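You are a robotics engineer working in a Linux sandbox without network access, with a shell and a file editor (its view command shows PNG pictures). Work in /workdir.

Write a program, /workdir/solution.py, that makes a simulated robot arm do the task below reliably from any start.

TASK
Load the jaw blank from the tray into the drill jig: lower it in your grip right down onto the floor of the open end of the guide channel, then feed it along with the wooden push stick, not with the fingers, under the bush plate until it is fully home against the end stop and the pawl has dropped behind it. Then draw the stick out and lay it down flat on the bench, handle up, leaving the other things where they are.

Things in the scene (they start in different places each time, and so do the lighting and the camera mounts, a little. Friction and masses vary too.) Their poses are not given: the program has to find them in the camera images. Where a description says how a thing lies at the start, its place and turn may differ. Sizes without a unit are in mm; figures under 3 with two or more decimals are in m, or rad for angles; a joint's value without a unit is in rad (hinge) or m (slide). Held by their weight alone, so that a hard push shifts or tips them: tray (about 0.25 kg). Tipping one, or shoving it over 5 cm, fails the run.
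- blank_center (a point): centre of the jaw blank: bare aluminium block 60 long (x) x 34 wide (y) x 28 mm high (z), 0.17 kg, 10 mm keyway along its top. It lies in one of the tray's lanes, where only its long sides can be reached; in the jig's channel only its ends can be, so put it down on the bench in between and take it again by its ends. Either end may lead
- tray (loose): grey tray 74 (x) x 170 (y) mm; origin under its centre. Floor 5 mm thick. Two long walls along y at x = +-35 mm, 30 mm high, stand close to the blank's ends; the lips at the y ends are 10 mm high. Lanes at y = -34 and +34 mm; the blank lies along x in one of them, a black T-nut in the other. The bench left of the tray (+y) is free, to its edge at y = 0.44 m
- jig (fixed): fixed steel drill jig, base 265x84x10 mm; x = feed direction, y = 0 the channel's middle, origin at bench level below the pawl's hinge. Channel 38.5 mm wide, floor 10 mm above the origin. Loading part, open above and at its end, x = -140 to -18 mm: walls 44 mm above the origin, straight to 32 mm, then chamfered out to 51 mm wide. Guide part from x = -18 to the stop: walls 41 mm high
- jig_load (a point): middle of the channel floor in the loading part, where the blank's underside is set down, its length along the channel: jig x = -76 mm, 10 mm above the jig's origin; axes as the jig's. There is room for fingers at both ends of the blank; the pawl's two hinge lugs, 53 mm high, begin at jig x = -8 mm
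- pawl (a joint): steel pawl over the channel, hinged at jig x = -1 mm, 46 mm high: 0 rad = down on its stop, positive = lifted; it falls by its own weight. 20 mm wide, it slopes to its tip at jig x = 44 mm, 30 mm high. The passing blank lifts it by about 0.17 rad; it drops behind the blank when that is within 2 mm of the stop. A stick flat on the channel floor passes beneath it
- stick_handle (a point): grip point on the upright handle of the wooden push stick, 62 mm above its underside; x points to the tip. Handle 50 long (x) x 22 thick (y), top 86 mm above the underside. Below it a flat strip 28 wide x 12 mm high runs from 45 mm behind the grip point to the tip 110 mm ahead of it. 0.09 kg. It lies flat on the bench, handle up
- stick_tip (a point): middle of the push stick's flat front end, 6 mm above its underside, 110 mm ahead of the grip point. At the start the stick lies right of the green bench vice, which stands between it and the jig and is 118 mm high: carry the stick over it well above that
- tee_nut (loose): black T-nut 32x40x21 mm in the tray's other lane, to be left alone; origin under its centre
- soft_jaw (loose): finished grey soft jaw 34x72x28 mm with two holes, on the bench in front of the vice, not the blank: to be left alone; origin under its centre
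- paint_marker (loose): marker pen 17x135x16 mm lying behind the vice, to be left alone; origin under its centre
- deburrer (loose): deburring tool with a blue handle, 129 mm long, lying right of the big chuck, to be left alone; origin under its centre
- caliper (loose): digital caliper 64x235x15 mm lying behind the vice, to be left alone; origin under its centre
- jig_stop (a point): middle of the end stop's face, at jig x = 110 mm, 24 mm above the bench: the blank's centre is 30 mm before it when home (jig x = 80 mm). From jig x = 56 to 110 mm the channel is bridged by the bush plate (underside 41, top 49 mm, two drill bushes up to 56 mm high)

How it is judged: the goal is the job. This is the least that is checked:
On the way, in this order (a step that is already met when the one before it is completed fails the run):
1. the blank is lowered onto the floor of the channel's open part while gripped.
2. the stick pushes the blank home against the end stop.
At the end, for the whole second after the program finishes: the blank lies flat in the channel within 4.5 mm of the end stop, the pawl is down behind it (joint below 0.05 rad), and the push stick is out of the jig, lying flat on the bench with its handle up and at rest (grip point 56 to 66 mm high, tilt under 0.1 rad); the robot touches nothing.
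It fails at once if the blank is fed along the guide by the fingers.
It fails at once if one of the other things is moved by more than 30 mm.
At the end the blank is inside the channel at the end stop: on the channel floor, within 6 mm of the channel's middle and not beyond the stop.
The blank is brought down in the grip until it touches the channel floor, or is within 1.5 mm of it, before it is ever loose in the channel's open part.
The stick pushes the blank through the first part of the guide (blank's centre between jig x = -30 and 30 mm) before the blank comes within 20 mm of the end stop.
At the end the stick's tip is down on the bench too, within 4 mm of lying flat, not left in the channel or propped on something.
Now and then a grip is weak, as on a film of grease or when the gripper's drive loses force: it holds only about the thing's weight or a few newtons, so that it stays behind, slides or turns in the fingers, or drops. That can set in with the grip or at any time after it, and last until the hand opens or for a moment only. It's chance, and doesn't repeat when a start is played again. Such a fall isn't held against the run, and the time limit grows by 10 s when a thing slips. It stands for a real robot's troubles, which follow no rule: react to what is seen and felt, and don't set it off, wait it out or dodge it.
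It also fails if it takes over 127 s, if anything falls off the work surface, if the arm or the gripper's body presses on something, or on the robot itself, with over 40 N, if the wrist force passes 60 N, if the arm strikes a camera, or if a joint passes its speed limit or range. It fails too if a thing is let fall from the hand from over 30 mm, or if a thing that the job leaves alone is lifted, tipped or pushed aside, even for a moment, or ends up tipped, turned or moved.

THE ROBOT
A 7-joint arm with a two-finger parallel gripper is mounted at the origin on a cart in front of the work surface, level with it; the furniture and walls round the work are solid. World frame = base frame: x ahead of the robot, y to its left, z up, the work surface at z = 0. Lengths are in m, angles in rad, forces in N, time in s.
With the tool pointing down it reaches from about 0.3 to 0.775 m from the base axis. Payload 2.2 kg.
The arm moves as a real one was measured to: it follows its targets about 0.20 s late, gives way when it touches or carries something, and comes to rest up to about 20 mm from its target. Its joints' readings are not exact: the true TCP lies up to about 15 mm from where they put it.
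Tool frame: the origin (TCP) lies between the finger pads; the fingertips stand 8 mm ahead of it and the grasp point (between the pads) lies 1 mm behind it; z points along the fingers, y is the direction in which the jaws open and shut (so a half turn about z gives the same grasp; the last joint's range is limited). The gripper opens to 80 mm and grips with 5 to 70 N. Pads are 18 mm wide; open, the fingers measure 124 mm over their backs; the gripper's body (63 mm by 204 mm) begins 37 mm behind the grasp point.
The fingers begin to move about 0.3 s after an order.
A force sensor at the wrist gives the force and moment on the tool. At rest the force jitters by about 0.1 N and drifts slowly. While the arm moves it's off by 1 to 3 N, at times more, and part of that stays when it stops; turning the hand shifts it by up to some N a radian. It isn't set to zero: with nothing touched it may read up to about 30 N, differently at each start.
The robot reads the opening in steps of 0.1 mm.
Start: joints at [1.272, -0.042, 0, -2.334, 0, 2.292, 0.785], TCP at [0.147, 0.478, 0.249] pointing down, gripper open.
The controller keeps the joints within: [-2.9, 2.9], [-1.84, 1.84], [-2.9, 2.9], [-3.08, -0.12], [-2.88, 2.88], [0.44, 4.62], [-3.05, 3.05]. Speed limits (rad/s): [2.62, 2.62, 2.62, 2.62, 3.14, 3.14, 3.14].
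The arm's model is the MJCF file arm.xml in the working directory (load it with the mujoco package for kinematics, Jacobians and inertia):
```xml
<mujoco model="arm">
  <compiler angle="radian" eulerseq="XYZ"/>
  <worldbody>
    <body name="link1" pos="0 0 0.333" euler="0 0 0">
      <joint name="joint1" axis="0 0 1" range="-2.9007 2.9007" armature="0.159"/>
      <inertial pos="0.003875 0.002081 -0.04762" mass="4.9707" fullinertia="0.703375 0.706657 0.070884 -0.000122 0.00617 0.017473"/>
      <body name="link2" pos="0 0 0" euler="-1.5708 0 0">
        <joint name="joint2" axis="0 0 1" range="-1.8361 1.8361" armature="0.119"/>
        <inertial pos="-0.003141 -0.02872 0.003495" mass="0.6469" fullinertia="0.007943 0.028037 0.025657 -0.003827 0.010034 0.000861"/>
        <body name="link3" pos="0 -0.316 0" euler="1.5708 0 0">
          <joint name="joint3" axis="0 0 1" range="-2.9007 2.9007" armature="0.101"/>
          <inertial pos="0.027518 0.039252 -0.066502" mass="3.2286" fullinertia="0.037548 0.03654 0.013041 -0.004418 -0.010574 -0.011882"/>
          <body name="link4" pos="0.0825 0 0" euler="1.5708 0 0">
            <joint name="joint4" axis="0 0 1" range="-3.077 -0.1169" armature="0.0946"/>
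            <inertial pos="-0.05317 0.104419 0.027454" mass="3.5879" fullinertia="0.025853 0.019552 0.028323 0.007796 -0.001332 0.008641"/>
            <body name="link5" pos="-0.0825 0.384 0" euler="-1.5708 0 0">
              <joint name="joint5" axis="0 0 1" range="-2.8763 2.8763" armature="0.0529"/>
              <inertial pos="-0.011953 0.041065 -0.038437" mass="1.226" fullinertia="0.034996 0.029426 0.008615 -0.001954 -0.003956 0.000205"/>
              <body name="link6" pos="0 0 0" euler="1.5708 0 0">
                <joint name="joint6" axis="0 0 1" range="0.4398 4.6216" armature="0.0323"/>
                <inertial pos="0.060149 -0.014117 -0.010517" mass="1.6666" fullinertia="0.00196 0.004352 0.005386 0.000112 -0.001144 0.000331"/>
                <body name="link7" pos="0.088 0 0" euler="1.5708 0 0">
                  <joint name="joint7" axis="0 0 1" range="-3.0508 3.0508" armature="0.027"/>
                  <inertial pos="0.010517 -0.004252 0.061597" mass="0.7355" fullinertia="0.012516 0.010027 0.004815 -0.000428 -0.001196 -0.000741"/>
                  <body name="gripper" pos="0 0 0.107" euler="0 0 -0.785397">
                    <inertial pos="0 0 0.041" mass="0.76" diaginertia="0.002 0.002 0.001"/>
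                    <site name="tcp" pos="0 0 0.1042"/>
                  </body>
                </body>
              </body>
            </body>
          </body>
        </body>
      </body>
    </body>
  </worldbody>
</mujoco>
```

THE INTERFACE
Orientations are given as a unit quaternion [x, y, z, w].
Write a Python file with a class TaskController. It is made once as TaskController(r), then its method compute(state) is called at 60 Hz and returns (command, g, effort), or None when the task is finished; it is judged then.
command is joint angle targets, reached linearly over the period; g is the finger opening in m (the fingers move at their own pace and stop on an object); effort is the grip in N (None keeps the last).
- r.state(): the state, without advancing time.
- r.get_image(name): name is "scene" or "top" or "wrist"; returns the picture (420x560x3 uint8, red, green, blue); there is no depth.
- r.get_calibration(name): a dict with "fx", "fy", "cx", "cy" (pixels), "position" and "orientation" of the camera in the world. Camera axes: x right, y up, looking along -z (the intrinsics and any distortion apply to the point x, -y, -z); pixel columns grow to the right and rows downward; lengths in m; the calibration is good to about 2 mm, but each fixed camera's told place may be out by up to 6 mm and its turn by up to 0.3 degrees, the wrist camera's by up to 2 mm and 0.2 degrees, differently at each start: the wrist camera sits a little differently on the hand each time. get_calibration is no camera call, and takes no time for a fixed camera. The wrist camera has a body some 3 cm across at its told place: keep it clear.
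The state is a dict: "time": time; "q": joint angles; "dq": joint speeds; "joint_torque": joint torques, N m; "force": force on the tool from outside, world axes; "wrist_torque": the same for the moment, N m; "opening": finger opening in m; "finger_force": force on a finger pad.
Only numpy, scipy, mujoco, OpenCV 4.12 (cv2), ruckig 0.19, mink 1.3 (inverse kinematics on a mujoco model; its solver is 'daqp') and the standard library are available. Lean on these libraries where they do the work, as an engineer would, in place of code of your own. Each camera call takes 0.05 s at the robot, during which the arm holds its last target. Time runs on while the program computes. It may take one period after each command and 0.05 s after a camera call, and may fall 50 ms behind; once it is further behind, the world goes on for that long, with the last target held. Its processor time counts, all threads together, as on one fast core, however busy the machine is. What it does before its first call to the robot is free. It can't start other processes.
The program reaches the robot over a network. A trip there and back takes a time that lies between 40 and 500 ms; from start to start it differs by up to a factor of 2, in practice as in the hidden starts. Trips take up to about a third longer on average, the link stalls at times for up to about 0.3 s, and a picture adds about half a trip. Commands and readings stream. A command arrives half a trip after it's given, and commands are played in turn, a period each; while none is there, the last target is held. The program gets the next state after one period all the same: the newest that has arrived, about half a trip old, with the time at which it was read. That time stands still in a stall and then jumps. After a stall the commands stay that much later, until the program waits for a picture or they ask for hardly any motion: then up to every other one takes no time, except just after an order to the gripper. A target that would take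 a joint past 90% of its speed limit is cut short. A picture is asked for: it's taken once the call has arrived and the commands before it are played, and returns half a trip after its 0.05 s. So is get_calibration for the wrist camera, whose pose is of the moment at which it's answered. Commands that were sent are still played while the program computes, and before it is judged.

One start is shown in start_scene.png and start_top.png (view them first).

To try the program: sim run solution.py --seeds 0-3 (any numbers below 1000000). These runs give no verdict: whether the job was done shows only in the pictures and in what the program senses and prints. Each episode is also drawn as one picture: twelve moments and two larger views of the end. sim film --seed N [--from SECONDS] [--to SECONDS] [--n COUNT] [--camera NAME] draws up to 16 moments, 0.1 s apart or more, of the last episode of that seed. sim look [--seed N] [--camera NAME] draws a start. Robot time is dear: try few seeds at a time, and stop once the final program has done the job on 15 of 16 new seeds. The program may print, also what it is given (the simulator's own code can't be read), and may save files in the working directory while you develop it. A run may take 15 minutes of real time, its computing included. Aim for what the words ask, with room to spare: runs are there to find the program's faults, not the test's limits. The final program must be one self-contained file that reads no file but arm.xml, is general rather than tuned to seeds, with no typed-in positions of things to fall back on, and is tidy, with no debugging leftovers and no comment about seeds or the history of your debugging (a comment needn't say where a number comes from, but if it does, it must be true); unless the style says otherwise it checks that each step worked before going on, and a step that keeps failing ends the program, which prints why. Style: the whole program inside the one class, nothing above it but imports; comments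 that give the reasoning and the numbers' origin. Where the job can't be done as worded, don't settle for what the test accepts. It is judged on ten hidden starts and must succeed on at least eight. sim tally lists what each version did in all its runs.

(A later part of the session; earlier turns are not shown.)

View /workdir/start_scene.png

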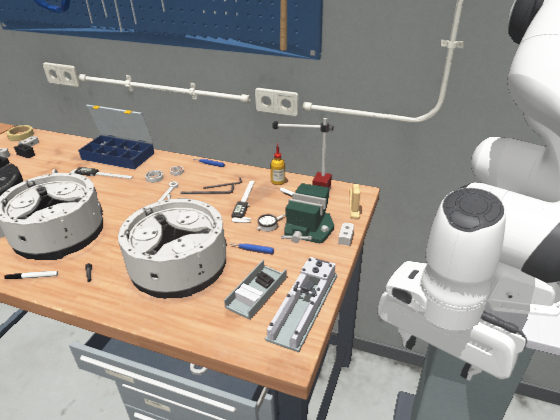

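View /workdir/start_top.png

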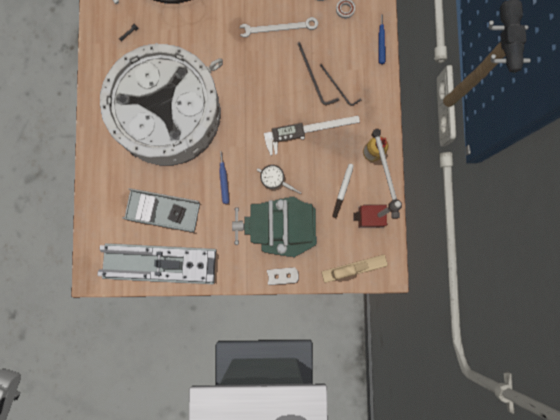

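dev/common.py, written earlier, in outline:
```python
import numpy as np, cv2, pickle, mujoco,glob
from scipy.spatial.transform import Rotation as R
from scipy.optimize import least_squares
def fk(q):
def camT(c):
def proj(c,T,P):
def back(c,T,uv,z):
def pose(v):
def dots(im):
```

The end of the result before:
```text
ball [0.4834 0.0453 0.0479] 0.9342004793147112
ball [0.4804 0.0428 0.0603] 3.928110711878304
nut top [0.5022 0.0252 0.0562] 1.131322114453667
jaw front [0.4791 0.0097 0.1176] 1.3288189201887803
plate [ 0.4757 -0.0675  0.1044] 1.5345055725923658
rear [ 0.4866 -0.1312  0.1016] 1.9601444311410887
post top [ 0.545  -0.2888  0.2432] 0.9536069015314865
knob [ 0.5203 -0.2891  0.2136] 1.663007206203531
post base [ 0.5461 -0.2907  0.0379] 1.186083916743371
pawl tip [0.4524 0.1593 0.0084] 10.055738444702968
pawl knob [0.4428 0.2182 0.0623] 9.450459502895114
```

```bash
cd /workdir; cat > dev/a12.py <<'E'
from common import *
V=pickle.load(open('/tmp/V.pkl','rb'))
def tri(n,o):
    s=least_squares(lambda P:np.concatenate([proj(*V[k],P)-uv for k,uv in o.items()]),[.5,0,.05]); print(n,s.x,np.abs(s.fun).max())
tri('ballR',{13:(448,262),15:(443,328),'a0':(540,167)})
tri('ballL',{12:(388,357),13:(377,260),14:(396,148),15:(372,334),'a0':(531,284)})
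tri('plate',{'a7':(340+413/4,(1045-800)/4),14:(435,266),13:(394,384)})
tri('rear',{'a7':(340+428/4,(1445-800)/4),'scene':(220+413/4,80+447/4)})
tri('rear0',{'a7':(340+440/4,(1085-800)/4),14:(450,290)})
log,p2=pickle.load(open(glob.glob('data/p2_*')[0],'rb')); w=[p for p in p2 if p[0]=='wrist'][1:]
z=lambda im,f:cv2.resize(im[...,::-1],None,fx=f,fy=f,interpolation=cv2.INTER_CUBIC)
cv2.imwrite('/tmp/b.png',np.hstack([z(w[14][1][120:420,340:560],3),z(w[13][1][120:420,340:560],3)]))
# align looks to seed 1
d=pickle.load(open('data/p0.pkl','rb')); ref,c=d['top']
sift=cv2.SIFT_create(contrastThreshold=.01); g=lambda i:cv2.cvtColor(i,cv2.COLOR_RGB2GRAY)
mask=np.zeros((420,560),'u1'); mask[:300,60:420]=255
k0,d0=sift.detectAndCompute(g(ref),mask); out=[]
for i in list(range(1,7))+list(range(9,33)):
    im=cv2.imread(f'pics/look_{i}.png')[...,::-1].copy(); k,dd=sift.detectAndCompute(g(im),None)
    ms=[a for a,b in cv2.BFMatcher().knnMatch(d0,dd,k=2) if a.distance<.8*b.distance]
    A,inl=cv2.estimateAffine2D(np.float32([k[a.trainIdx].pt for a in ms]),np.float32([k0[a.queryIdx].pt for a in ms]),ransacReprojThreshold=1.5)
    out.append((i if i<7 else i+1,cv2.warpAffine(im,A,(560,420),flags=cv2.INTER_CUBIC,borderMode=cv2.BORDER_REPLICATE),c))
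pickle.dump(out,open('data/tops.pkl','wb'))
cv2.imwrite('/tmp/a.png',z(np.mean([o[1] for o in out],0).astype('u1')[130:320,60:430],4))
E
python dev/a12.py
```

View /tmp/a.png

View /tmp/b.png

```text
ballR [0.5588 0.0434 0.043 ] 0.9727911768468971
ballL [0.4803 0.0426 0.0607] 1.2825652947843764
plate [ 0.4723 -0.0676  0.1083] 8.391648473153282
rear [ 0.4884 -0.1324  0.098 ] 1.9434441949389338
rear0 [ 0.4742 -0.0794  0.1218] 1.9921078102785827
```

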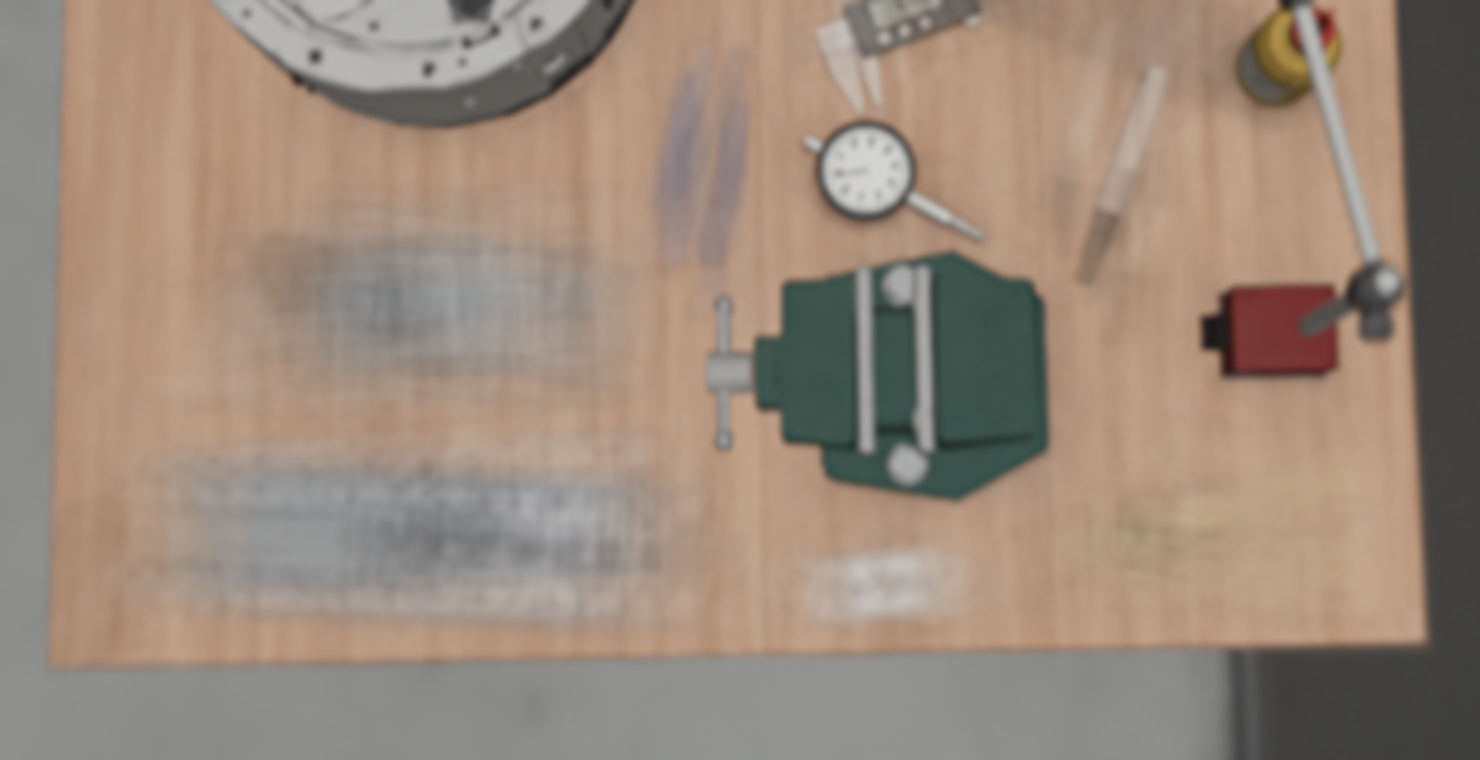

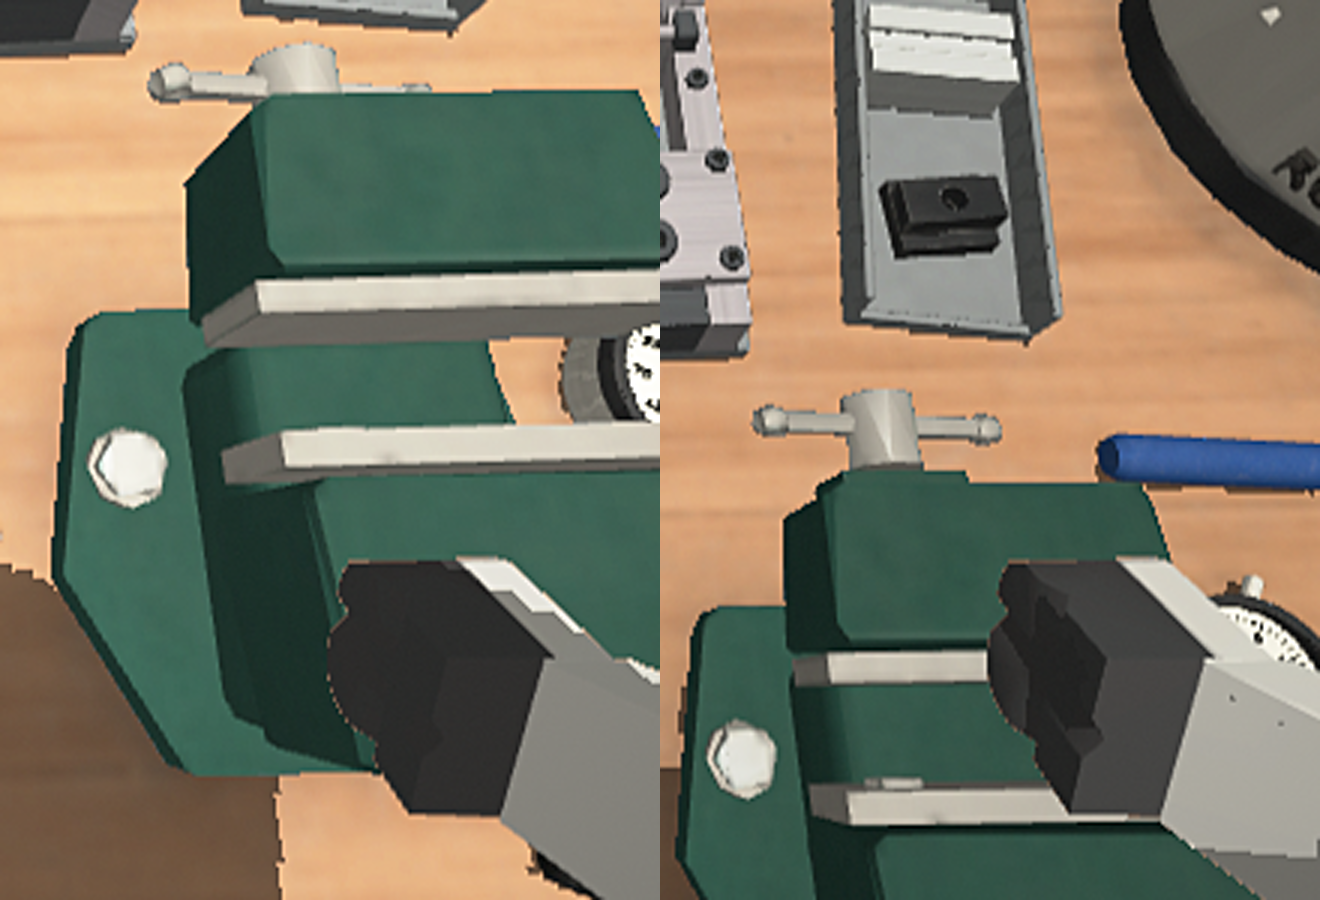

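```bash
cd /workdir; cat > solution.py <<'E'
from collections import deque
from itertools import combinations, product
from types import SimpleNamespace

import cv2
import mink
import mujoco
import numpy as np
import ruckig
from scipy.optimize import least_squares
from scipy.spatial.transform import Rotation


class TaskController:
    """Loads the jaw blank into the drill jig and feeds it home with the push stick.

    The job is a generator that yields once per control period. Poses are 4x4 matrices;
    the blank's frame is at its centre, the stick's on its underside below the grip point.
    """

    class Setback(Exception):
        """A step did not work; the message says why."""

    DT = 1 / 60

    # The arm, identified from logged motion. It is a soft spring and damper on the joints
    # plus one on the flange, and its dry friction alone would leave it 10 mm off target.
    JOINT_STIFFNESS = np.diag([40.0, 30, 50, 25, 35, 25, 10])
    JOINT_DAMPING = np.diag([4.3, 6.35, 5, 5.1, 3.1, 2, 1])
    FLANGE_STIFFNESS = np.diag([400.0, 400, 400, 15, 15, 15])
    FLANGE_DAMPING = np.diag([37.0, 37, 37, 2, 2, 2])
    DRY_FRICTION = np.array([0.84, 1.01, 0.77, 0.79, 0.81, 0.62, 0.375])
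    TORQUE_BIAS = np.array([0.25, -0.49, 0.19, -0.47, 0.03, -0.22, 0.0])
    UNCARRIED_WEIGHT = np.array([0.0, 2.8, 7.3, 4.6, 7.9, 7.4, 0.0])  # N at the flange, by joint
    # True angle minus reading, from a bundle adjustment of wrist pictures of the jig.
    JOINT_OFFSET = np.array([0.0, 3.05, 6.28, -6.08, 30.5, -0.57, 0.0]) * 1e-3

    # Centres of the black sockets of the jig's ten screws, from the same adjustment.
    SOCKETS = np.array([(x, side * y, z) for x, y, z in (
        (-125, 30.2, 48.5), (-30, 30.2, 48.5), (20, 27, 45.5), (62, 28, 53.5), (103, 28, 53.5))
        for side in (1, -1)]) * 1e-3
    SOCKET_RADIUS = 0.0022

    # From the task's description.
    CHANNEL_FLOOR = 0.010
    TRAY_FLOOR = 0.005
    LOAD_X = -0.076
    STOP_X = 0.110
    BLANK_SIZE = np.array([0.060, 0.034, 0.028])
    STICK_TIP = 0.110
    BENCH_EDGE_Y = 0.44

    # Solids as boxes in mm: x, y and z range, and the radius of the edges (read off pictures).
    BLANK = [(-30, 30, -17, 17, -14, 14, 0)]
    KEYWAY = [(-30, 30, -17, -5, 10, 14, 0), (-30, 30, 5, 17, 10, 14, 0)]
    STICK = [(-45, 110, -14, 14, 0, 12, 1.5), (-25, 25, -11, 11, 6, 86, 4)]
    TRAY = [(33, 37, -85, 85, 0, 30, 0), (-37, -33, -85, 85, 0, 30, 0)]
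    JIG = [(-140, -18, 21, 35, 0, 42, 0), (-140, -18, -35, -21, 0, 42, 0),
           (-18, 125, 19, 35, 0, 41, 0), (-18, 125, -35, -19, 0, 41, 0),
           (56, 125, -35, 35, 41, 49, 0), (-8, 44, -10, 10, 38, 48, 0)]

    # Speeds along the path in m/s, and the change of wrist force in N that stops such a move.
    TRAVEL = (0.35, 15.0)
    NEAR = (0.10, 8.0)
    CREEP = (0.03, 8.0)
    GRIP_FORCE = 50.0

    def __init__(self, r):
        self.r = r
        self.model = mujoco.MjModel.from_xml_path("arm.xml")
        self.data = mujoco.MjData(self.model)
        self.ik = mink.Configuration(self.model)
        self.ik_limits = [mink.ConfigurationLimit(self.model)]
        self.hand_task = mink.FrameTask("tcp", "site", position_cost=1.0, orientation_cost=0.3)
        # Holding joint 3 still uses up the redundancy and keeps its friction out of play.
        self.elbow_task = mink.PostureTask(self.model, cost=[0, 0, 1.0, 0, 0, 0, 0])
        self.otg = ruckig.Ruckig(6, self.DT)
        self.path, self.step = ruckig.InputParameter(6), ruckig.OutputParameter(6)
        self.path.synchronization = ruckig.Synchronization.Phase

        self.blank = SimpleNamespace(name="blank", weight=1.7, pose=None, doubt=0.0, boxes=self.BLANK,
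                                     edges=self._edges(self.BLANK, self.KEYWAY))
        self.stick = SimpleNamespace(name="stick", weight=0.9, pose=None, doubt=0.0, boxes=self.STICK,
                                     edges=self._edges(self.STICK))
        self.held = None  # the thing in the fingers, its pose in the hand and its width
        self.in_hand, self.held_width = np.eye(4), 0.0
        self.jig = self.tray = self.vice = None
        self.opening, self.load = 0.08, 0.0
        self.forces = deque(maxlen=6)

        self.state = r.state()
        self.offset = self.JOINT_OFFSET.copy()
        self.lens = r.get_calibration("wrist")
        self.trip = max(r.state()["time"] - self.state["time"], 0.25)
        self.mount = np.linalg.inv(self._fk(self.state["q"])) @ self._camera_pose(self.lens)
        self.ik.update(self.state["q"] + self.offset)
        self.elbow_task.set_target(self.ik.q)
        self.path.current_position = self._coordinates(self._hand())
        self.q_ref, self.dq_ref = self.ik.q, np.zeros(7)
        self.sliding, self.trim = np.zeros(7), np.zeros(7)
        self.job = self._job()

    def compute(self, state):
        self.state = state
        self.forces.append(state["force"])
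        try:
            next(self.job)
        except StopIteration:
            print("Done: the blank is home and the stick lies on the bench.")
            return None
        except self.Setback as why:
            print(f"Stopped: {why}.")
            return None
        return self._command(), self.opening, self.GRIP_FORCE

    # ---------------------------------------------------------------- the job

    def _job(self):
        self._survey()
        yield from self._measure_jig()
        yield from self._persist(self._load_blank, self.blank)
        yield from self._persist(self._feed_blank, self.stick)

    def _persist(self, step, thing):
        """Runs a step until it works. Each try starts empty-handed by looking for the thing."""
        for _ in range(5):
            try:
                if self.held:
                    yield from self._put_aside()
                return (yield from step())
            except self.Setback as why:
                print(f"{self.state['time']:.0f} s: {why}")
                reason = why
                yield from self._back_off()
        raise self.Setback(f"five tries with the {thing.name} failed, the last because {reason}")

    def _load_blank(self):
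        yield from self._find_blank()
        if self._in_tray(self.blank.pose):
            yield from self._grip_blank(by_ends=False)
            yield from self._put_aside()
            yield from self._find_blank()
        yield from self._grip_blank(by_ends=True)

        # 12 mm of air over the screws on the walls.
        seat = self._seat(self.LOAD_X)
        above = self._raised(seat, 0.050)
        yield from self._move(self._at_height(self._hand(), self._holding(above)[2, 3]), self._holding(above))
        yield from self._see_grip()
        yield from self._move(self._holding(above), pace=self.NEAR)
        yield from self._settle()
        yield from self._set_down(seat)
        yield from self._release()

        yield from self._find_blank()
        x, y, z = (np.linalg.inv(self.jig) @ self.blank.pose)[:3, 3]
        if abs(x - self.LOAD_X) > 0.02 or abs(y) > 0.004 or abs(z - seat[2, 3]) > 0.004:
            raise self.Setback("the blank does not lie on the channel floor")

    def _feed_blank(self):
        yield from self._find_stick()
        yield from self._grip_stick()
        rear = (np.linalg.inv(self.jig) @ self.blank.pose)[0, 3] - self.BLANK_SIZE[0] / 2
        start = min(rear - 0.010, -0.040)

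        # Over the vice with 37 mm to spare, and lower only once the stick is above the jig.
        hand = self._hand()
        clear = self._raised(hand, 0.155)
        clear[:2, 3] -= 0.025 * hand[:2, 3] / np.linalg.norm(hand[:2, 3])
        yield from self._move(self._raised(hand, 0.03), clear, self._holding(self._feeding(0.08, 0.145)),
                              self._holding(self._feeding(-0.06, 0.08)))
        yield from self._see_grip()
        yield from self._move(self._holding(self._feeding(start, 0.05)))
        yield from self._move(self._holding(self._feeding(start, 0.002)), pace=self.NEAR)
        yield from self._push()
        yield from self._put_aside()
        yield from self._find_stick()
        yield from self._check_home()

    def _push(self):
        """Feeds with the strip 2 mm off the floor, so that only the blank is felt."""
        home = self.STOP_X - self.BLANK_SIZE[0]
        yield from self._rest()
        unloaded = self._force()
        yield from self._move(self._holding(self._feeding(home - 0.012, 0.002)), pace=(0.06, 8.0))
        # The arm gives about 2 mm per N, so aiming past the stop presses the blank on it gently.
        for beyond in (0.010, 0.016):
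            yield from self._move(self._holding(self._feeding(home + beyond, 0.002)), pace=(0.03, 14.0))
            yield from self._rest()
            resistance = (unloaded - self._force()) @ self.jig[:3, 0]
            if resistance > 3.5:
                break
        yield from self._see_grip()
        tip = (np.linalg.inv(self.jig) @ self._hand() @ self.in_hand @ (self.STICK_TIP, 0, 0.006, 1))[0]
        self._note("push", resistance, tip)
        self.blank.pose = self._seat(min(tip, home) + self.BLANK_SIZE[0] / 2)
        if tip < home - 0.003:
            raise self.Setback(f"the blank stopped {1e3 * (home - tip):.0f} mm short")

    def _check_home(self):
        yield from self._move(self._at_height(self._hand(), 0.15),
                              self._upright(self.jig @ (0.035, -0.06, 0.12, 1), self._yaw(self.jig) + np.pi / 2))
        view = yield from self._look()

    def _note(self, *a):
        pass

    # ---------------------------------------------------------------- handling

    def _seat(self, x):
        """The blank on the channel floor at jig x, with the end leading that needs less turning."""
        seat = self.jig @ self._pose((x, 0, self.CHANNEL_FLOOR + self.BLANK_SIZE[2] / 2))
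        if self.held is self.blank and self._holding(seat)[:3, 0] @ self.jig[:3, 1] < 0:
            seat = seat @ self._pose(turn=(0, 0, np.pi))
        return seat

    def _feeding(self, tip_x, lift):
        return self.jig @ self._pose((tip_x - self.STICK_TIP, 0, self.CHANNEL_FLOOR + lift))

    def _holding(self, pose):
        """Where the hand must be for the held thing to have this pose."""
        return pose @ np.linalg.inv(self.in_hand)

    def _in_tray(self, pose):
        x, y, _ = (np.linalg.inv(self.tray) @ pose)[:3, 3]
        return abs(x) < 0.045 and abs(y) < 0.10

    def _in_channel(self, pose):
        x, y, z = (np.linalg.inv(self.jig) @ pose)[:3, 3]
        return -0.26 < x < self.STOP_X and abs(y) < 0.025 and z < 0.05

    def _vice_gap(self, hand):
        """Distance in plan from the gripper's body to the vice's green casting."""
        local = (self.vice - hand[:2, 3]) @ hand[:2, :2]
        return np.linalg.norm(np.maximum(np.abs(local) - (0.032, 0.102), 0), axis=1).min(initial=1.0)

    def _blank_grasp(self, by_ends):
        """The hand upright on the blank's centre, its camera on the side away from the robot."""
        pose = self.blank.pose
        yaw = self._yaw(pose) + by_ends * np.pi / 2
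        yaw = (yaw + 0.9) % np.pi - 0.9
        return self._upright(pose[:3, 3], yaw)

    def _grip_blank(self, by_ends):
        grasp = self._raised(self._blank_grasp(by_ends), 0.001)
        # The vice's screw sticks out 30 mm from the casting and is 63 mm high: within reach
        # of it, hold the blank nearer its top so that the gripper's body stays above that.
        if self._vice_gap(grasp) < 0.040:
            grasp = self._raised(grasp, 0.008)
        width = self.BLANK_SIZE[0 if by_ends else 1]
        yield from self._grip(self.blank, grasp, width, 0.030)

    def _stick_grasp(self):
        """Above the stick's centre of mass (12 mm ahead of the grip point), camera over its tail."""
        pose = self.stick.pose
        grasp = self._upright(pose @ (0.008, 0, 0.057, 1), self._yaw(pose) + np.pi)
        # The vice's tail is 100 mm high, the gripper's body begins 38 mm above the TCP.
        if self._vice_gap(grasp) < 0.012:
            grasp = self._upright(pose @ (0.013, 0, 0.073, 1), self._yaw(pose) + np.pi)
        return grasp

    def _grip_stick(self):
        yield from self._grip(self.stick, self._stick_grasp(), 0.022, 0.045)

    def _grip(self, thing, grasp, width, approach):
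        # 8 mm of play a side is ample, and keeps the fingers off the T-nut in the next lane.
        self.opening = width + 0.016
        yield from self._move(self._raised(grasp, approach))
        yield from self._await_fingers()
        yield from self._settle(0.002)
        yield from self._move(grasp, pace=self.NEAR)
        yield from self._settle()
        self.opening = 0.0
        yield from self._await_fingers()
        self._note("grip", self.state["opening"], self.state["finger_force"])
        if abs(self.state["opening"] - width) > 0.004:
            raise self.Setback(f"the fingers closed to {1e3 * self.state['opening']:.0f} mm on the {thing.name}")
        self.held, self.held_width = thing, self.state["opening"]
        self.in_hand = self._squared(np.linalg.inv(self._hand()) @ thing.pose)
        self.load = thing.weight

    @staticmethod
    def _squared(in_hand):
        """The jaws centre a thing between them and turn one of its axes onto their own."""
        turn = in_hand[:3, :3]
        axis = turn[:, np.argmax(np.abs(turn[1]))]
        squared = in_hand.copy()
        squared[:3, :3] = Rotation.align_vectors([(0, np.sign(axis[1]), 0)], [axis])[0].as_matrix() @ turn
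        squared[1, 3] = 0.0
        return squared

    def _put_aside(self):
        """Sets the held thing down on the free bench left of the tray, lengthwise along x."""
        thing = self.held
        tray_end = max((self.tray @ (x, y, 0, 1))[1] for x in (-0.037, 0.037) for y in (-0.085, 0.085))
        jig_side = (self.jig @ (-0.140, 0.042, 0, 1))[0]
        y = min(tray_end + 0.060, (tray_end + self.BENCH_EDGE_Y) / 2)
        if thing is self.blank:
            # Far enough from the jig for the gripper's body when the hand comes back crosswise.
            spot = self._pose((jig_side + 0.115, y, self.BLANK_SIZE[2] / 2))
            turned = spot @ self._pose(turn=(0, 0, np.pi))
            if self._holding(turned)[:2, 0].sum() > self._holding(spot)[:2, 0].sum():
                spot = turned
            lift = 0.042 if self._in_tray(self._hand()) else 0.060
        else:
            spot, lift = self._pose((jig_side + 0.085, y, 0)), 0.070
            now = self._hand() @ self.in_hand
            tip = (np.linalg.inv(self.jig) @ now)[0, 3] + self.STICK_TIP
            if self._in_channel(now) and tip > -0.030:
                yield from self._move(self._holding(self._feeding(-0.030, 0.002)), pace=self.NEAR)
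        above = self._holding(self._raised(spot, lift))
        start = self._reference()
        yield from self._move(self._at_height(start, max(above[2, 3], start[2, 3])), pace=self.NEAR)
        yield from self._move(above, self._holding(self._raised(spot, 0.025)))
        yield from self._see_grip()
        yield from self._set_down(spot)
        yield from self._release()

    def _set_down(self, pose):
        """Lowers the held thing until the wrist feels it rest where it should."""
        thing = self.held
        yield from self._rest()
        hanging = self._force()
        yield from self._move(self._holding(self._raised(pose, 0.006)), pace=(0.06, 6.0))
        for depth in (0.004, 0.008, 0.012):
            yield from self._move(self._holding(self._raised(pose, -depth)), pace=self.CREEP)
            yield from self._rest()
            support = (self._force() - hanging)[2]
            gap = (self._hand() @ self.in_hand)[2, 3] - pose[2, 3]
            self._note("down", support, gap)
            if support > 1.5:
                break
        else:
            raise self.Setback(f"no support was felt under the {thing.name}")
        if gap > 0.003:
            yield from self._see_grip()
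            gap = (self._hand() @ self.in_hand)[2, 3] - pose[2, 3]
            if gap > 0.003:
                raise self.Setback(f"the {thing.name} came to rest {1e3 * gap:.0f} mm too high")
        thing.pose, thing.doubt = pose, 0.008

    def _release(self):
        """Opens and draws the fingers straight up off the thing."""
        self.held, self.opening = None, self.held_width + 0.016
        # Stop pressing first, or the hand would sink once the fingers let go.
        yield from self._move(self._hand(), pace=self.CREEP)
        self.load = 0.0
        yield from self._await_fingers()
        yield from self._move(self._raised(self._reference(), 0.045), pace=self.NEAR)

    def _back_off(self):
        """Comes to rest without pressing on anything and, if empty-handed, opens and rises."""
        yield from self._move(self._hand(), pace=(0.1, np.inf), watch=False)
        yield from self._rest()
        if self.held and not self._still_held():
            self._give_up_grip()
        if not self.held:
            self.opening = min(max(self.held_width, self.state["opening"]) + 0.016, 0.08)
            yield from self._await_fingers()
            yield from self._move(self._raised(self._reference(), 0.05), pace=(0.1, np.inf))

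    def _still_held(self):
        return self.state["opening"] > self.held_width - 0.004

    def _give_up_grip(self):
        self.held.pose, self.held.doubt = self._hand() @ self.in_hand, 0.08
        self.held, self.load = None, 0.0

    # ---------------------------------------------------------------- finding things

    def _survey(self):
        """Rough poses from the overhead camera, good to about 15 mm."""
        lens = self.r.get_calibration("top")
        view = SimpleNamespace(image=self.r.get_image("top"), lens=lens, pose=self._camera_pose(lens))
        # A plan of all that lies within reach ahead of the robot, at half the things' height.
        cell = 0.002
        grid = np.stack(np.meshgrid(np.arange(0.30, 0.76, cell), np.arange(-0.50, 0.50, cell), [0.025],
                                    indexing="ij"), -1)[:, :, 0]
        plan = cv2.remap(view.image, self._project(view, grid).astype(np.float32), None, cv2.INTER_LINEAR)
        light, warm, yellow = self._colours(plan)
        green = (plan[..., 1] > 1.2 * plan[..., 0]) & (plan[..., 1] > plan[..., 2])
        green = cv2.morphologyEx(green.astype(np.uint8), cv2.MORPH_OPEN, np.ones((5, 5), np.uint8)) > 0
        self.vice = self._back_project(view, self._project(view, grid[green]), 0.1)[:, :2]

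        def rectangle(name, likeness, length, width):
            """The rectangle that is most alike inside and least so in a 10 mm margin round it."""
            u, v = np.mgrid[-80:81, -80:81] * cell
            best = (-1.0,)
            for yaw in np.arange(0, np.pi, 0.04):
                out = np.maximum(np.abs(u * np.cos(yaw) + v * np.sin(yaw)) - length / 2,
                                 np.abs(v * np.cos(yaw) - u * np.sin(yaw)) - width / 2)
                inside, margin = (out < 0) * (1.0 + 2 * (out > -0.01)), (out > 0) & (out < 0.01)
                kernel = (inside / inside.sum() - margin / margin.sum()).astype(np.float32)
                _, score, _, (col, row) = cv2.minMaxLoc(cv2.filter2D(likeness, -1, kernel))
                best = max(best, (score, row, col, yaw))
            score, row, col, yaw = best
            self._note(name, score)
            if score < 0.3:
                raise self.Setback(f"the {name} is not to be seen from above")
            return self._pose(grid[row, col] * (1, 1, 0), (0, 0, yaw))

        def patch(pose, x, y, half_x, half_y):
            local = (grid - pose[:3, 3]) @ pose[:3, :3]
            return (np.abs(local[..., 0] - x) < half_x) & (np.abs(local[..., 1] - y) < half_y)

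        grey = np.clip(1.6 - 2 * warm, 0, 1) * ~green
        middle = rectangle("jig", grey, 0.265, 0.082)
        # The dark pawl lies ahead of the middle of the base, which is at jig x = -7.5 mm.
        if light[patch(middle, 0.03, 0, 0.02, 0.008)].mean() > light[patch(middle, -0.03, 0, 0.02, 0.008)].mean():
            middle = middle @ self._pose(turn=(0, 0, np.pi))
        self.jig = middle @ self._pose((0.0075, 0, 0))
        grey[patch(middle, 0, 0, 0.137, 0.046)] = 0
        self.tray = rectangle("tray", grey, 0.170, 0.074) @ self._pose(turn=(0, 0, np.pi / 2))
        # The blank is bright and the T-nut black.
        lane = max((-0.034, 0.034), key=lambda y: light[patch(self.tray, 0, y, 0.018, 0.014)].mean())
        self.blank.pose = self.tray @ self._pose((0, lane, self.TRAY_FLOOR + self.BLANK_SIZE[2] / 2))
        self.blank.doubt = 0.012
        # Which end is the tip is left to the wrist camera; the feed direction is tried first.
        strip = rectangle("stick", yellow, 0.155, 0.028)
        if strip[:3, 0] @ self.jig[:3, 0] < 0:
            strip = strip @ self._pose(turn=(0, 0, np.pi))
        self.stick.pose, self.stick.doubt = strip @ self._pose((-0.0325, 0, 0)), 0.020

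    def _measure_jig(self):
        """Fits the jig's pose and the wrist camera's seat on the hand to the screw sockets.

        Two views a quarter turn apart tell an offset of the camera from one of the jig.
        """
        sightings = []
        for place, turn in (((-0.03, 0, 0.20), np.pi), ((-0.01, -0.01, 0.17), np.pi / 2)):
            yield from self._move(self._upright(self.jig @ (*place, 1), self._yaw(self.jig) + turn))
            view = yield from self._look()
            sightings.append((view.q, *self._match_sockets(view)))
        # What may be wrong: jig x, y, yaw; the camera's place and turn; the joint offsets.
        spread = np.r_[0.02, 0.02, 0.1, [0.0015] * 3, [0.002] * 3, [0.001] * 7]

        def unpack(x):
            x = x * spread
            return (self.jig @ self._pose((*x[:2], 0), (0, 0, x[2])),
                    self.mount @ self._pose(x[3:6], x[6:9]), self.offset + x[9:])

        def errors(x):
            jig, mount, offset = unpack(x)
            rows = [self._project(SimpleNamespace(lens=self.lens, pose=self._fk(q + offset) @ mount),
                                  self._apply(jig, points)) - pixels for q, points, pixels in sightings]
            return np.r_[np.concatenate(rows).ravel() / 0.3, x]

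        fit = least_squares(errors, least_squares(errors, np.zeros(len(spread))).x, loss="cauchy")
        miss = 0.3 * np.median(np.abs(fit.fun[:-len(spread)]))
        self._note("jig", miss, [len(s[1]) for s in sightings], fit.x * spread * 1e3)
        if miss > 1.0:
            raise self.Setback("the two wrist views of the jig disagree")
        rough = self.jig
        self.jig, self.mount, self.offset = unpack(fit.x)
        # The overhead camera's error is much the same all over the bench.
        shift = self.jig[:3, 3] - rough[:3, 3]
        for pose in (self.tray, self.blank.pose, self.stick.pose):
            pose[:3, 3] += shift
        self.vice += shift[:2]

    def _match_sockets(self, view):
        """Sockets in the jig's frame and the pixels where they are seen."""
        height, grey, blobs = self.SOCKETS[:, 2].mean(), view.image.mean(axis=2), []
        # Light and shade vary, so take round dark blobs of the right size at any threshold.
        for level in 10 * 1.12 ** np.arange(24):
            _, _, stats, centres = cv2.connectedComponentsWithStats((grey < level).astype(np.uint8), connectivity=4)
            w, h, area = stats[:, 2:].T
            ray = self._back_project(view, centres, height) - view.pose[:3, 3]
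            depth = ray @ view.pose[:3, 2]
            share = area / (np.pi * (self.SOCKET_RADIUS * view.lens["fx"] / depth) ** 2 * -ray[:, 2] / depth)
            blobs.extend(centres[(share > 0.6) & (share < 1.6) & (area > 0.6 * w * h) & (w < 2 * h) & (h < 2 * w)])
        blobs = np.reshape(blobs, (-1, 2))
        seen = np.stack([self._apply(np.linalg.inv(self.jig), self._back_project(view, blobs, z))[:, :2]
                         for z in self.SOCKETS[:, 2]])
        best, pairs = 0.0, np.zeros((len(self.SOCKETS), len(blobs)), bool)
        for yaw in np.arange(-0.08, 0.081, 0.02):
            shifts = seen - self._apply(self._pose(turn=(0, 0, yaw)), self.SOCKETS)[:, None, :2]
            for shift in shifts[np.linalg.norm(shifts, axis=2) < 0.035]:
                distance = np.linalg.norm(shifts - shift, axis=2)
                votes = np.exp(-(distance.min(axis=1) / 0.003) ** 2).sum()
                if votes > best:
                    best, pairs = votes, distance < 0.003
        found = pairs.any(axis=1)
        if found.sum() < 4:
            raise self.Setback("too few of the jig's screws are to be seen")
        return self.SOCKETS[found], np.array([np.median(blobs[row], axis=0) for row in pairs[found]])

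    def _find_blank(self):
        blank = self.blank
        self.opening = 0.08
        hand = self._blank_grasp(by_ends=not self._in_tray(blank.pose))
        yield from self._go_over(self._at_height(hand, blank.pose[2, 3] + 0.075))
        view = yield from self._look()
        guesses = [blank.pose @ self._pose(turn=(0, 0, a)) for a in np.arange(-0.16, 0.17, 0.04)]
        self._locate(blank, view, guesses)

    def _find_stick(self):
        stick = self.stick
        self.opening = 0.08
        # From a little to the robot's side the handle does not hide the strip.
        hand = self._at_height(self._stick_grasp(), 0.16)
        hand[:2, 3] -= 0.03 * hand[:2, 3] / np.linalg.norm(hand[:2, 3])
        yield from self._go_over(hand)
        view = yield from self._look()
        guesses = [stick.pose @ self._pose(turn=(0, 0, a)) for a in np.arange(-0.12, 0.13, 0.04)]
        self._locate(stick, view, guesses)

    def _go_over(self, hand):
        """Travels empty-handed, above the vice if the way is long."""
        start = self._reference()
        height = max(start[2, 3], hand[2, 3])
        if np.linalg.norm(hand[:2, 3] - start[:2, 3]) > 0.3:
            height = max(height, 0.17)
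        yield from self._move(self._at_height(start, height), self._at_height(hand, height), hand)

    def _locate(self, thing, view, guesses):
        steps = np.arange(-thing.doubt, thing.doubt + 1e-4, 0.001)
        shifts = np.array([(x, y, 0) for x in steps for y in steps])
        score, pose = self._fit(thing, view, guesses, shifts, np.array([10, 10, 2, 10, 10, 100]) * 1e-3)
        self._note("locate", thing.name, score, pose[:3, 3], self._yaw(pose), pose[2, :2])
        if score < 0.45:
            raise self.Setback(f"the {thing.name} is not where it was looked for")
        thing.pose, thing.doubt = pose, 0.008

    def _see_grip(self):
        """Measures how the thing sits in the fingers: it can slide and turn in the pads' plane."""
        view = yield from self._look()
        thing, hand = self.held, view.hand
        guesses = [hand @ self._pose(turn=(0, a, 0)) @ self.in_hand for a in np.arange(-0.3, 0.31, 0.03)]
        steps = np.arange(-0.016, 0.0161, 0.001)
        shifts = np.array([(x, 0, z) for x in steps for z in steps]) @ hand[:3, :3].T
        # The spreads are about the hand's axes, which the thing's lie close to in some order.
        order = np.argmax(np.abs(self.in_hand[:3, :3]), axis=0)
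        spread = np.r_[np.array([10, 1, 10])[order], np.array([3, 100, 5])[order]] * 1e-3
        score, pose = self._fit(thing, view, guesses, shifts, spread)
        change = np.linalg.inv(hand) @ pose @ np.linalg.inv(self.in_hand)
        self._note("in hand", thing.name, score, change[:3, 3] * 1e3, Rotation.from_matrix(change[:3, :3]).as_rotvec())
        if score < 0.45:
            raise self.Setback(f"the {thing.name} is not seen in the fingers")
        self.in_hand = np.linalg.inv(hand) @ pose

    # ---------------------------------------------------------------- edge matching

    def _look(self):
        yield from self._rest(fresh=False)
        image = self.r.get_image("wrist")
        self.state = self.r.state()
        hand = self._hand()
        return SimpleNamespace(image=image, lens=self.lens, pose=hand @ self.mount, hand=hand,
                               q=self.state["q"], opening=self.state["opening"])

    @staticmethod
    def _colours(image):
        """Log brightness; warmth (bench 1, metal 0); and how yellow, as only the stick is.

        The last two are ratios taken relative to the bench, so light and shade cancel.
        """
        r, g, b = np.moveaxis(image.astype(np.float32), -1, 0)
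        total = r + g + b + 15
        warm = (r - b) / total
        hue = (g - b) / np.maximum(r - b, 1)
        bench = warm > 0.08
        if not bench.any():
            bench = np.ones_like(bench)
        warm = warm / max(np.median(warm[bench]), 0.08)
        yellow = np.clip((hue - np.percentile(hue[bench], 35) - 0.04) / 0.16, 0, 1) * np.clip(5 * warm - 2, 0, 1)
        return np.log(total), warm, yellow.astype(np.float32)

    @staticmethod
    def _edges(boxes, grooves=()):
        """Points every 2 mm along the boxes' edges, with the normals of the two faces there.

        Of the boxes that flank a groove only the top edges along the groove are taken.
        """
        rows = []
        for box in list(boxes) + list(grooves):
            limits, radius = np.reshape(box[:6], (3, 2)) + box[6] * np.array([1, -1]), box[6]
            for (i, j), a, b in product(combinations(range(3), 2), (0, 1), (0, 1)):
                k, axes = 3 - i - j, np.eye(3)
                if box in grooves and not (k == 0 and b == 1 and abs(limits[i, a]) < abs(limits[i, 1 - a])):
                    continue
                for s in np.arange(limits[k, 0] + 1, limits[k, 1], 2.0):
                    point = limits[i, a] * axes[i] + limits[j, b] * axes[j] + s * axes[k]
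                    rows.append(np.r_[point * 1e-3, axes[k], (2 * a - 1) * axes[i], (2 * b - 1) * axes[j], radius * 1e-3])
        return np.split(np.array(rows), [3, 6, 9, 12], axis=1)

    def _hidden(self, points, eye, pose, boxes, shrink=0.0):
        """Which world points are hidden from the eye by the boxes at this pose (slab test)."""
        inverse = np.linalg.inv(pose)
        origin = self._apply(inverse, eye)
        rays = self._apply(inverse, points) - origin + 1e-12
        hidden = np.zeros(len(points), bool)
        for box in boxes:
            limits = np.reshape(box[:6], (3, 2)) * 1e-3 + (shrink + 0.6e-3 * box[6]) * np.array([1, -1])
            t = (limits - origin[:, None]) / rays[:, :, None]
            hidden |= t.min(axis=2).max(axis=1) < np.minimum(t.max(axis=2).min(axis=1), 1.0)
        return hidden

    def _outline(self, thing, pose, view):
        """The visible edge points in the thing's frame, with their pixels and image normals."""
        points, along, face_a, face_b, radius = thing.edges
        eye = view.pose[:3, 3]
        sight = self._apply(np.linalg.inv(pose), eye) - points
        sight /= np.linalg.norm(sight, axis=1, keepdims=True)
        sees_a, sees_b = (face_a * sight).sum(1) > 0, (face_b * sight).sum(1) > 0
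        outward = np.cross(along, sight)
        outward /= np.linalg.norm(outward, axis=1, keepdims=True)
        outward *= np.sign((outward * (face_a + face_b)).sum(1, keepdims=True))
        points = points + radius * outward
        world = self._apply(pose, points)
        if thing is self.stick:
            # Only its colour is used, which shows just the outline against other things.
            beyond = 2 * self._apply(pose, points + 0.001 * outward) - eye
            keep = (sees_a ^ sees_b) & ~self._hidden(beyond, eye, pose, thing.boxes)
        else:
            keep = sees_a | sees_b
        gap = 500 * view.opening
        fingers = [(-10, 10, *sorted((s * (gap + 0.5), s * (gap + 14))), -11, 9, 0) for s in (1, -1)]
        fingers += [(-12, 12, *sorted((s * (gap + 4), s * (gap + 27))), -50, -10, 0) for s in (1, -1)]
        for frame, boxes in ((view.hand, fingers), (self.jig, self.JIG), (self.tray, self.TRAY)):
            keep &= ~self._hidden(world, eye, frame, boxes)
        pixels = self._project(view, world)
        keep &= (np.abs(pixels - (279.5, 209.5)) < (276, 206)).all(axis=1)
        tangent = self._project(view, world + 1e-4 * along @ pose[:3, :3].T) - pixels
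        normals = tangent[:, ::-1] * (1, -1) / np.linalg.norm(tangent, axis=1, keepdims=True)
        return points[keep], pixels[keep], normals[keep]

    def _edge_maps(self, thing, view):
        """Edge strength across each of 12 directions, scaled so that 1 is a clear edge."""
        light, warm, yellow = self._colours(view.image)
        channels = [5 * yellow] if thing is self.stick else [25 * light, 6 * warm]
        xx = yy = xy = 0
        for channel in channels:
            smooth = cv2.GaussianBlur(channel, (0, 0), 0.8)
            dx, dy = (cv2.Sobel(smooth, cv2.CV_32F, *d, scale=1 / 8) for d in ((1, 0), (0, 1)))
            xx, yy, xy = xx + dx * dx, yy + dy * dy, xy + dx * dy
        strength = np.sqrt(xx + yy)
        cos, sin = (xx - yy) / (xx + yy + 1e-9), 2 * xy / (xx + yy + 1e-9)
        return np.stack([strength * np.maximum(cos * np.float32(np.cos(2 * a)) + sin * np.float32(np.sin(2 * a)), 0) ** 4
                         for a in np.arange(12) * np.pi / 12])

    @staticmethod
    def _sample(maps, pixels, normals):
        """The maps' values at the pixels, for the direction nearest each point's normal."""
        direction = np.rint(np.arctan2(normals[:, 1], normals[:, 0]) * 12 / np.pi).astype(int) % 12
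        cols, rows = np.moveaxis(np.rint(pixels).astype(int), -1, 0)
        inside = (cols >= 0) & (cols < maps.shape[2]) & (rows >= 0) & (rows < maps.shape[1])
        return maps[direction, rows * inside, cols * inside] * inside

    def _fit(self, thing, view, guesses, shifts, spread):
        """The best pose near any shifted guess, and the share of its edges that the picture shows."""
        maps = self._edge_maps(thing, view)
        clear = np.tanh(maps)
        tolerant = np.stack([cv2.GaussianBlur(cv2.dilate(m, np.ones((3, 3), np.uint8)), (0, 0), 1.2) for m in clear])
        starts = []
        for guess in guesses:
            points, _, normals = self._outline(thing, guess, view)
            if len(points) >= 20:
                pixels = self._project(view, self._apply(guess, points[::2]) + shifts[:, None])
                scores = self._sample(tolerant, pixels, normals[::2]).mean(axis=1)
                starts.append((scores.max(), self._pose(shifts[scores.argmax()]) @ guess))
        best = (0.0, guesses[0])
        for _, start in sorted(starts, key=lambda s: -s[0])[:3]:
            pose = self._refine(thing, view, maps, start, spread)
            _, pixels, normals = self._outline(thing, pose, view)
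            near = pixels + np.array([-0.7, 0, 0.7])[:, None, None] * normals
            score = self._sample(clear, near, normals).max(axis=0).sum() / max(len(pixels), 20)
            best = max(best, (score, pose), key=lambda b: b[0])
        return best

    def _refine(self, thing, view, maps, start, spread):
        """Pulls the model's edges onto the nearest picture edges; spread is how far it may move."""
        x = np.zeros(6)

        def posed(x):
            return start @ self._pose(x[:3] * spread[:3], x[3:] * spread[3:])

        for reach in (5, 3, 2):
            points, pixels, normals = self._outline(thing, posed(x), view)
            steps = np.arange(-reach - 1, reach + 1.1, 0.5)[:, None]
            profile = self._sample(maps, pixels + steps[..., None] * normals, normals)
            peak = steps[np.argmax(profile ** 0.3 * np.exp(-(steps / (2 * reach)) ** 2), axis=0), 0]
            weight = profile ** 2 * (np.abs(steps - peak) < 1.6)
            targets = pixels + ((weight * steps).sum(0) / (weight.sum(0) + 1e-9))[:, None] * normals
            trust = np.tanh(profile.max(axis=0))

            def errors(x):
                miss = ((self._project(view, self._apply(posed(x), points)) - targets) * normals).sum(axis=1)
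                return np.r_[trust * np.arcsinh(miss), x]

            x = least_squares(errors, x, loss="soft_l1", max_nfev=8).x
        return posed(x)

    # ---------------------------------------------------------------- moving

    def _move(self, *poses, pace=TRAVEL, watch=True):
        """Straight lines through hand poses, corners rounded; stops if it bumps or loses its load."""
        speed, force_limit = pace
        self.path.max_velocity = [speed] * 3 + [1.5, 0.7, 0.7]
        self.path.max_acceleration = [min(0.9, 6 * speed)] * 3 + [3.0, 2.0, 2.0]
        self.path.max_jerk = [5.0] * 3 + [15.0] * 3
        before = self._force()
        for i, pose in enumerate(poses, 1):
            target = self.path.target_position = self._coordinates(pose)
            result = ruckig.Result.Working
            while result == ruckig.Result.Working:
                result = self.otg.update(self.path, self.step)
                self.step.pass_to_input(self.path)
                yield
                if watch:
                    self._watch_grip()
                if np.linalg.norm(self._force() - before) > force_limit:
                    raise self.Setback("the hand met something on its way")
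                left = np.abs(target - self.path.current_position)
                if i < len(poses) and left[:3].max() < 0.012 and left[3:].max() < 0.15:
                    break

    def _watch_grip(self):
        if self.held and not self._still_held():
            name = self.held.name
            self._give_up_grip()
            raise self.Setback(f"the {name} slipped out of the fingers")

    def _rest(self, fresh=True):
        """Waits for the arm to stop; if fresh, also for the readings to have caught up."""
        until = self.state["time"] + (self.trip + 0.2 if fresh else 0.2)
        while self.state["time"] < until or (
                fresh and np.abs(self.state["dq"]).max() > 0.012 and self.state["time"] < until + 1.0):
            yield

    def _settle(self, tolerance=0.001):
        """Trims away what the model leaves of the error at rest."""
        for _ in range(3):
            yield from self._rest()
            error = self._reference()[:3, 3] - self._hand()[:3, 3]
            self._note("settle", error * 1e3, (self.q_ref - self.state["q"] - self.offset) * 1e3)
            if np.linalg.norm(error) < tolerance:
                return
            behind = self.q_ref - self.state["q"] - self.offset
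            self.trim = np.clip(self.trim + self._impedance()[0] @ behind, -0.6, 0.6)
            self.sliding = np.where(np.abs(behind) > 0.001, np.sign(behind), self.sliding)

    def _await_fingers(self):
        """Waits until the fingers are at their opening, or have stopped on something."""
        earliest = self.state["time"] + self.trip + 0.6
        seen = deque(maxlen=10)
        while abs(self.state["opening"] - self.opening) > 0.001 and self.state["time"] < earliest + 2.5:
            seen.append((self.state["time"], self.state["opening"]))
            (t0, then), (t1, now) = seen[0], seen[-1]
            if t1 > earliest and t1 - t0 > 0.1 and abs(now - then) < 0.00025:
                return
            yield

    def _impedance(self):
        """Joint stiffness and damping at the reference, and the flange's Jacobian."""
        self.data.qpos[:] = self.q_ref
        mujoco.mj_forward(self.model, self.data)
        jac = np.zeros((6, 7))
        mujoco.mj_jacBody(self.model, self.data, jac[:3], jac[3:], self.model.body("gripper").id)
        return (self.JOINT_STIFFNESS + jac.T @ self.FLANGE_STIFFNESS @ jac,
                self.JOINT_DAMPING + jac.T @ self.FLANGE_DAMPING @ jac, jac)

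    def _command(self):
        """The joint target that stretches the arm's spring by just the torque the path needs.

        The link is too slow for feedback while moving, so all of this is fed forward.
        """
        self.hand_task.set_target(mink.SE3.from_matrix(self._reference()))
        for _ in range(2):
            self.ik.integrate_inplace(mink.solve_ik(self.ik, [self.hand_task, self.elbow_task], 1.0, "daqp",
                                                    damping=1e-6, limits=self.ik_limits), 1.0)
        dq = np.clip((self.ik.q - self.q_ref) / self.DT, -2.2, 2.2)
        ddq = np.clip((dq - self.dq_ref) / self.DT, -6, 6)
        self.q_ref, self.dq_ref = self.q_ref + dq * self.DT, dq
        # Friction keeps its sign until a joint has gone back by a fraction of a milliradian.
        self.sliding = np.clip(self.sliding + np.clip(dq * self.DT / 2e-4, -0.5, 0.5), -1, 1)
        stiffness, damping, jac = self._impedance()
        torque = np.zeros(7)
        mujoco.mj_mulM(self.model, self.data, torque, ddq)
        torque += damping @ dq + self.DRY_FRICTION * self.sliding + self.TORQUE_BIAS + self.trim
        torque += (self.UNCARRIED_WEIGHT + self.load) * jac[2]
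        return self.q_ref + np.linalg.solve(stiffness, torque) - self.offset

    # ---------------------------------------------------------------- geometry

    def _force(self):
        return np.mean(self.forces, axis=0)

    def _fk(self, q):
        self.data.qpos[:] = q
        mujoco.mj_kinematics(self.model, self.data)
        pose = self._pose(self.data.site("tcp").xpos)
        pose[:3, :3] = self.data.site("tcp").xmat.reshape(3, 3)
        return pose

    def _hand(self):
        return self._fk(self.state["q"] + self.offset)

    def _reference(self):
        x = self.path.current_position
        pose = self._pose(x[:3])
        pose[:3, :3] = Rotation.from_euler("ZYX", x[3:]).as_matrix() * (1, -1, -1)
        return pose

    @staticmethod
    def _coordinates(hand):
        """Position, yaw, pitch and roll, the yaw on the branch that the last joint can reach."""
        yaw, pitch, roll = Rotation.from_matrix(hand[:3, :3] * (1, -1, -1)).as_euler("ZYX")
        middle = np.arctan2(hand[1, 3], hand[0, 3]) + np.pi / 4
        return np.r_[hand[:3, 3], middle + (yaw - middle + np.pi) % (2 * np.pi) - np.pi, pitch, roll]

    @staticmethod
    def _pose(place=(0, 0, 0), turn=(0, 0, 0)):
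        pose = np.eye(4)
        pose[:3, :3], pose[:3, 3] = cv2.Rodrigues(np.array(turn, float))[0], place
        return pose

    def _upright(self, place, yaw):
        """The hand pointing straight down."""
        return self._pose(place[:3], (0, 0, yaw)) * (1, -1, -1, 1)

    def _raised(self, pose, by):
        return self._pose((0, 0, by)) @ pose

    def _at_height(self, pose, z):
        return self._raised(pose, z - pose[2, 3])

    @staticmethod
    def _yaw(pose):
        return np.arctan2(pose[1, 0], pose[0, 0])

    @staticmethod
    def _apply(pose, points):
        return points @ pose[:3, :3].T + pose[:3, 3]

    def _camera_pose(self, lens):
        """With x right, y down and z ahead, as the intrinsics want it."""
        return self._pose(lens["position"], Rotation.from_quat(lens["orientation"]).as_rotvec()) * (1, -1, -1, 1)

    @staticmethod
    def _project(view, points):
        local, lens = (points - view.pose[:3, 3]) @ view.pose[:3, :3], view.lens
        return local[..., :2] / np.maximum(local[..., 2:], 1e-3) * (lens["fx"], lens["fy"]) + (lens["cx"], lens["cy"])

    @staticmethod
    def _back_project(view, pixels, z):
        lens, eye = view.lens, view.pose[:3, 3]
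        rays = np.c_[(pixels - (lens["cx"], lens["cy"])) / (lens["fx"], lens["fy"]), np.ones(len(pixels))]
        rays = rays @ view.pose[:3, :3].T
        return eye + rays * (z - eye[2]) / rays[:, 2:]
E
cat > dev/t_top.py <<'E'
import sys; sys.path.insert(0,'/workdir')
from common import *
import time, solution
d=pickle.load(open('data/p0.pkl','rb'))
class Rr:
    def state(s): return d['st']
    def get_calibration(s,n): return d[n][1] if n=='wrist' else s.c
    def get_image(s,n): return s.im
r=Rr(); C=solution.TaskController(r); notes=[]; C._note=lambda *a:notes.append(round(a[1],2))
ims=[]
for seed,im,c in pickle.load(open('data/tops.pkl','rb')):
    r.im,r.c=im,c; notes.clear(); t=time.process_time(); C._survey(); t=time.process_time()-t
    f=lambda T:np.r_[T[:2,3],C._yaw(T)].round(3)
    g=C._stick_grasp(); post=(np.array([.532,-.272])-g[:2,3])@g[:2,:2]
    print(seed,notes,f(C.jig),f(C.blank.pose),f(C.stick.pose),'gap %.3f %.3f post %.3f'%(C._vice_gap(C._blank_grasp(False)),C._vice_gap(g),np.linalg.norm(np.maximum(np.abs(post)-(.032,.102),0))),round(t,2))
    o=cv2.resize(im[...,::-1],None,fx=1.5,fy=1.5)
    for T,b in ((C.jig,(-.14,.125,.042)),(C.tray,(-.037,.037,.085)),(C.blank.pose,(-.03,.03,.017)),(C.stick.pose,(-.045,.11,.014))):
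        P=C._apply(T,np.array([(b[0],b[2],0),(b[1],b[2],0),(b[1],-b[2],0),(b[0],-b[2],0)])); P[:,2]=.025
        cv2.polylines(o,[(proj(c,camT(c),P)*1.5).astype('i4')],False,(0,0,255))
    ims.append(o[260:470,110:630])
cv2.imwrite('/tmp/a.png',np.vstack([np.hstack(ims[i:i+3]) for i in range(0,30,3)]))
E
python dev/t_top.py
```

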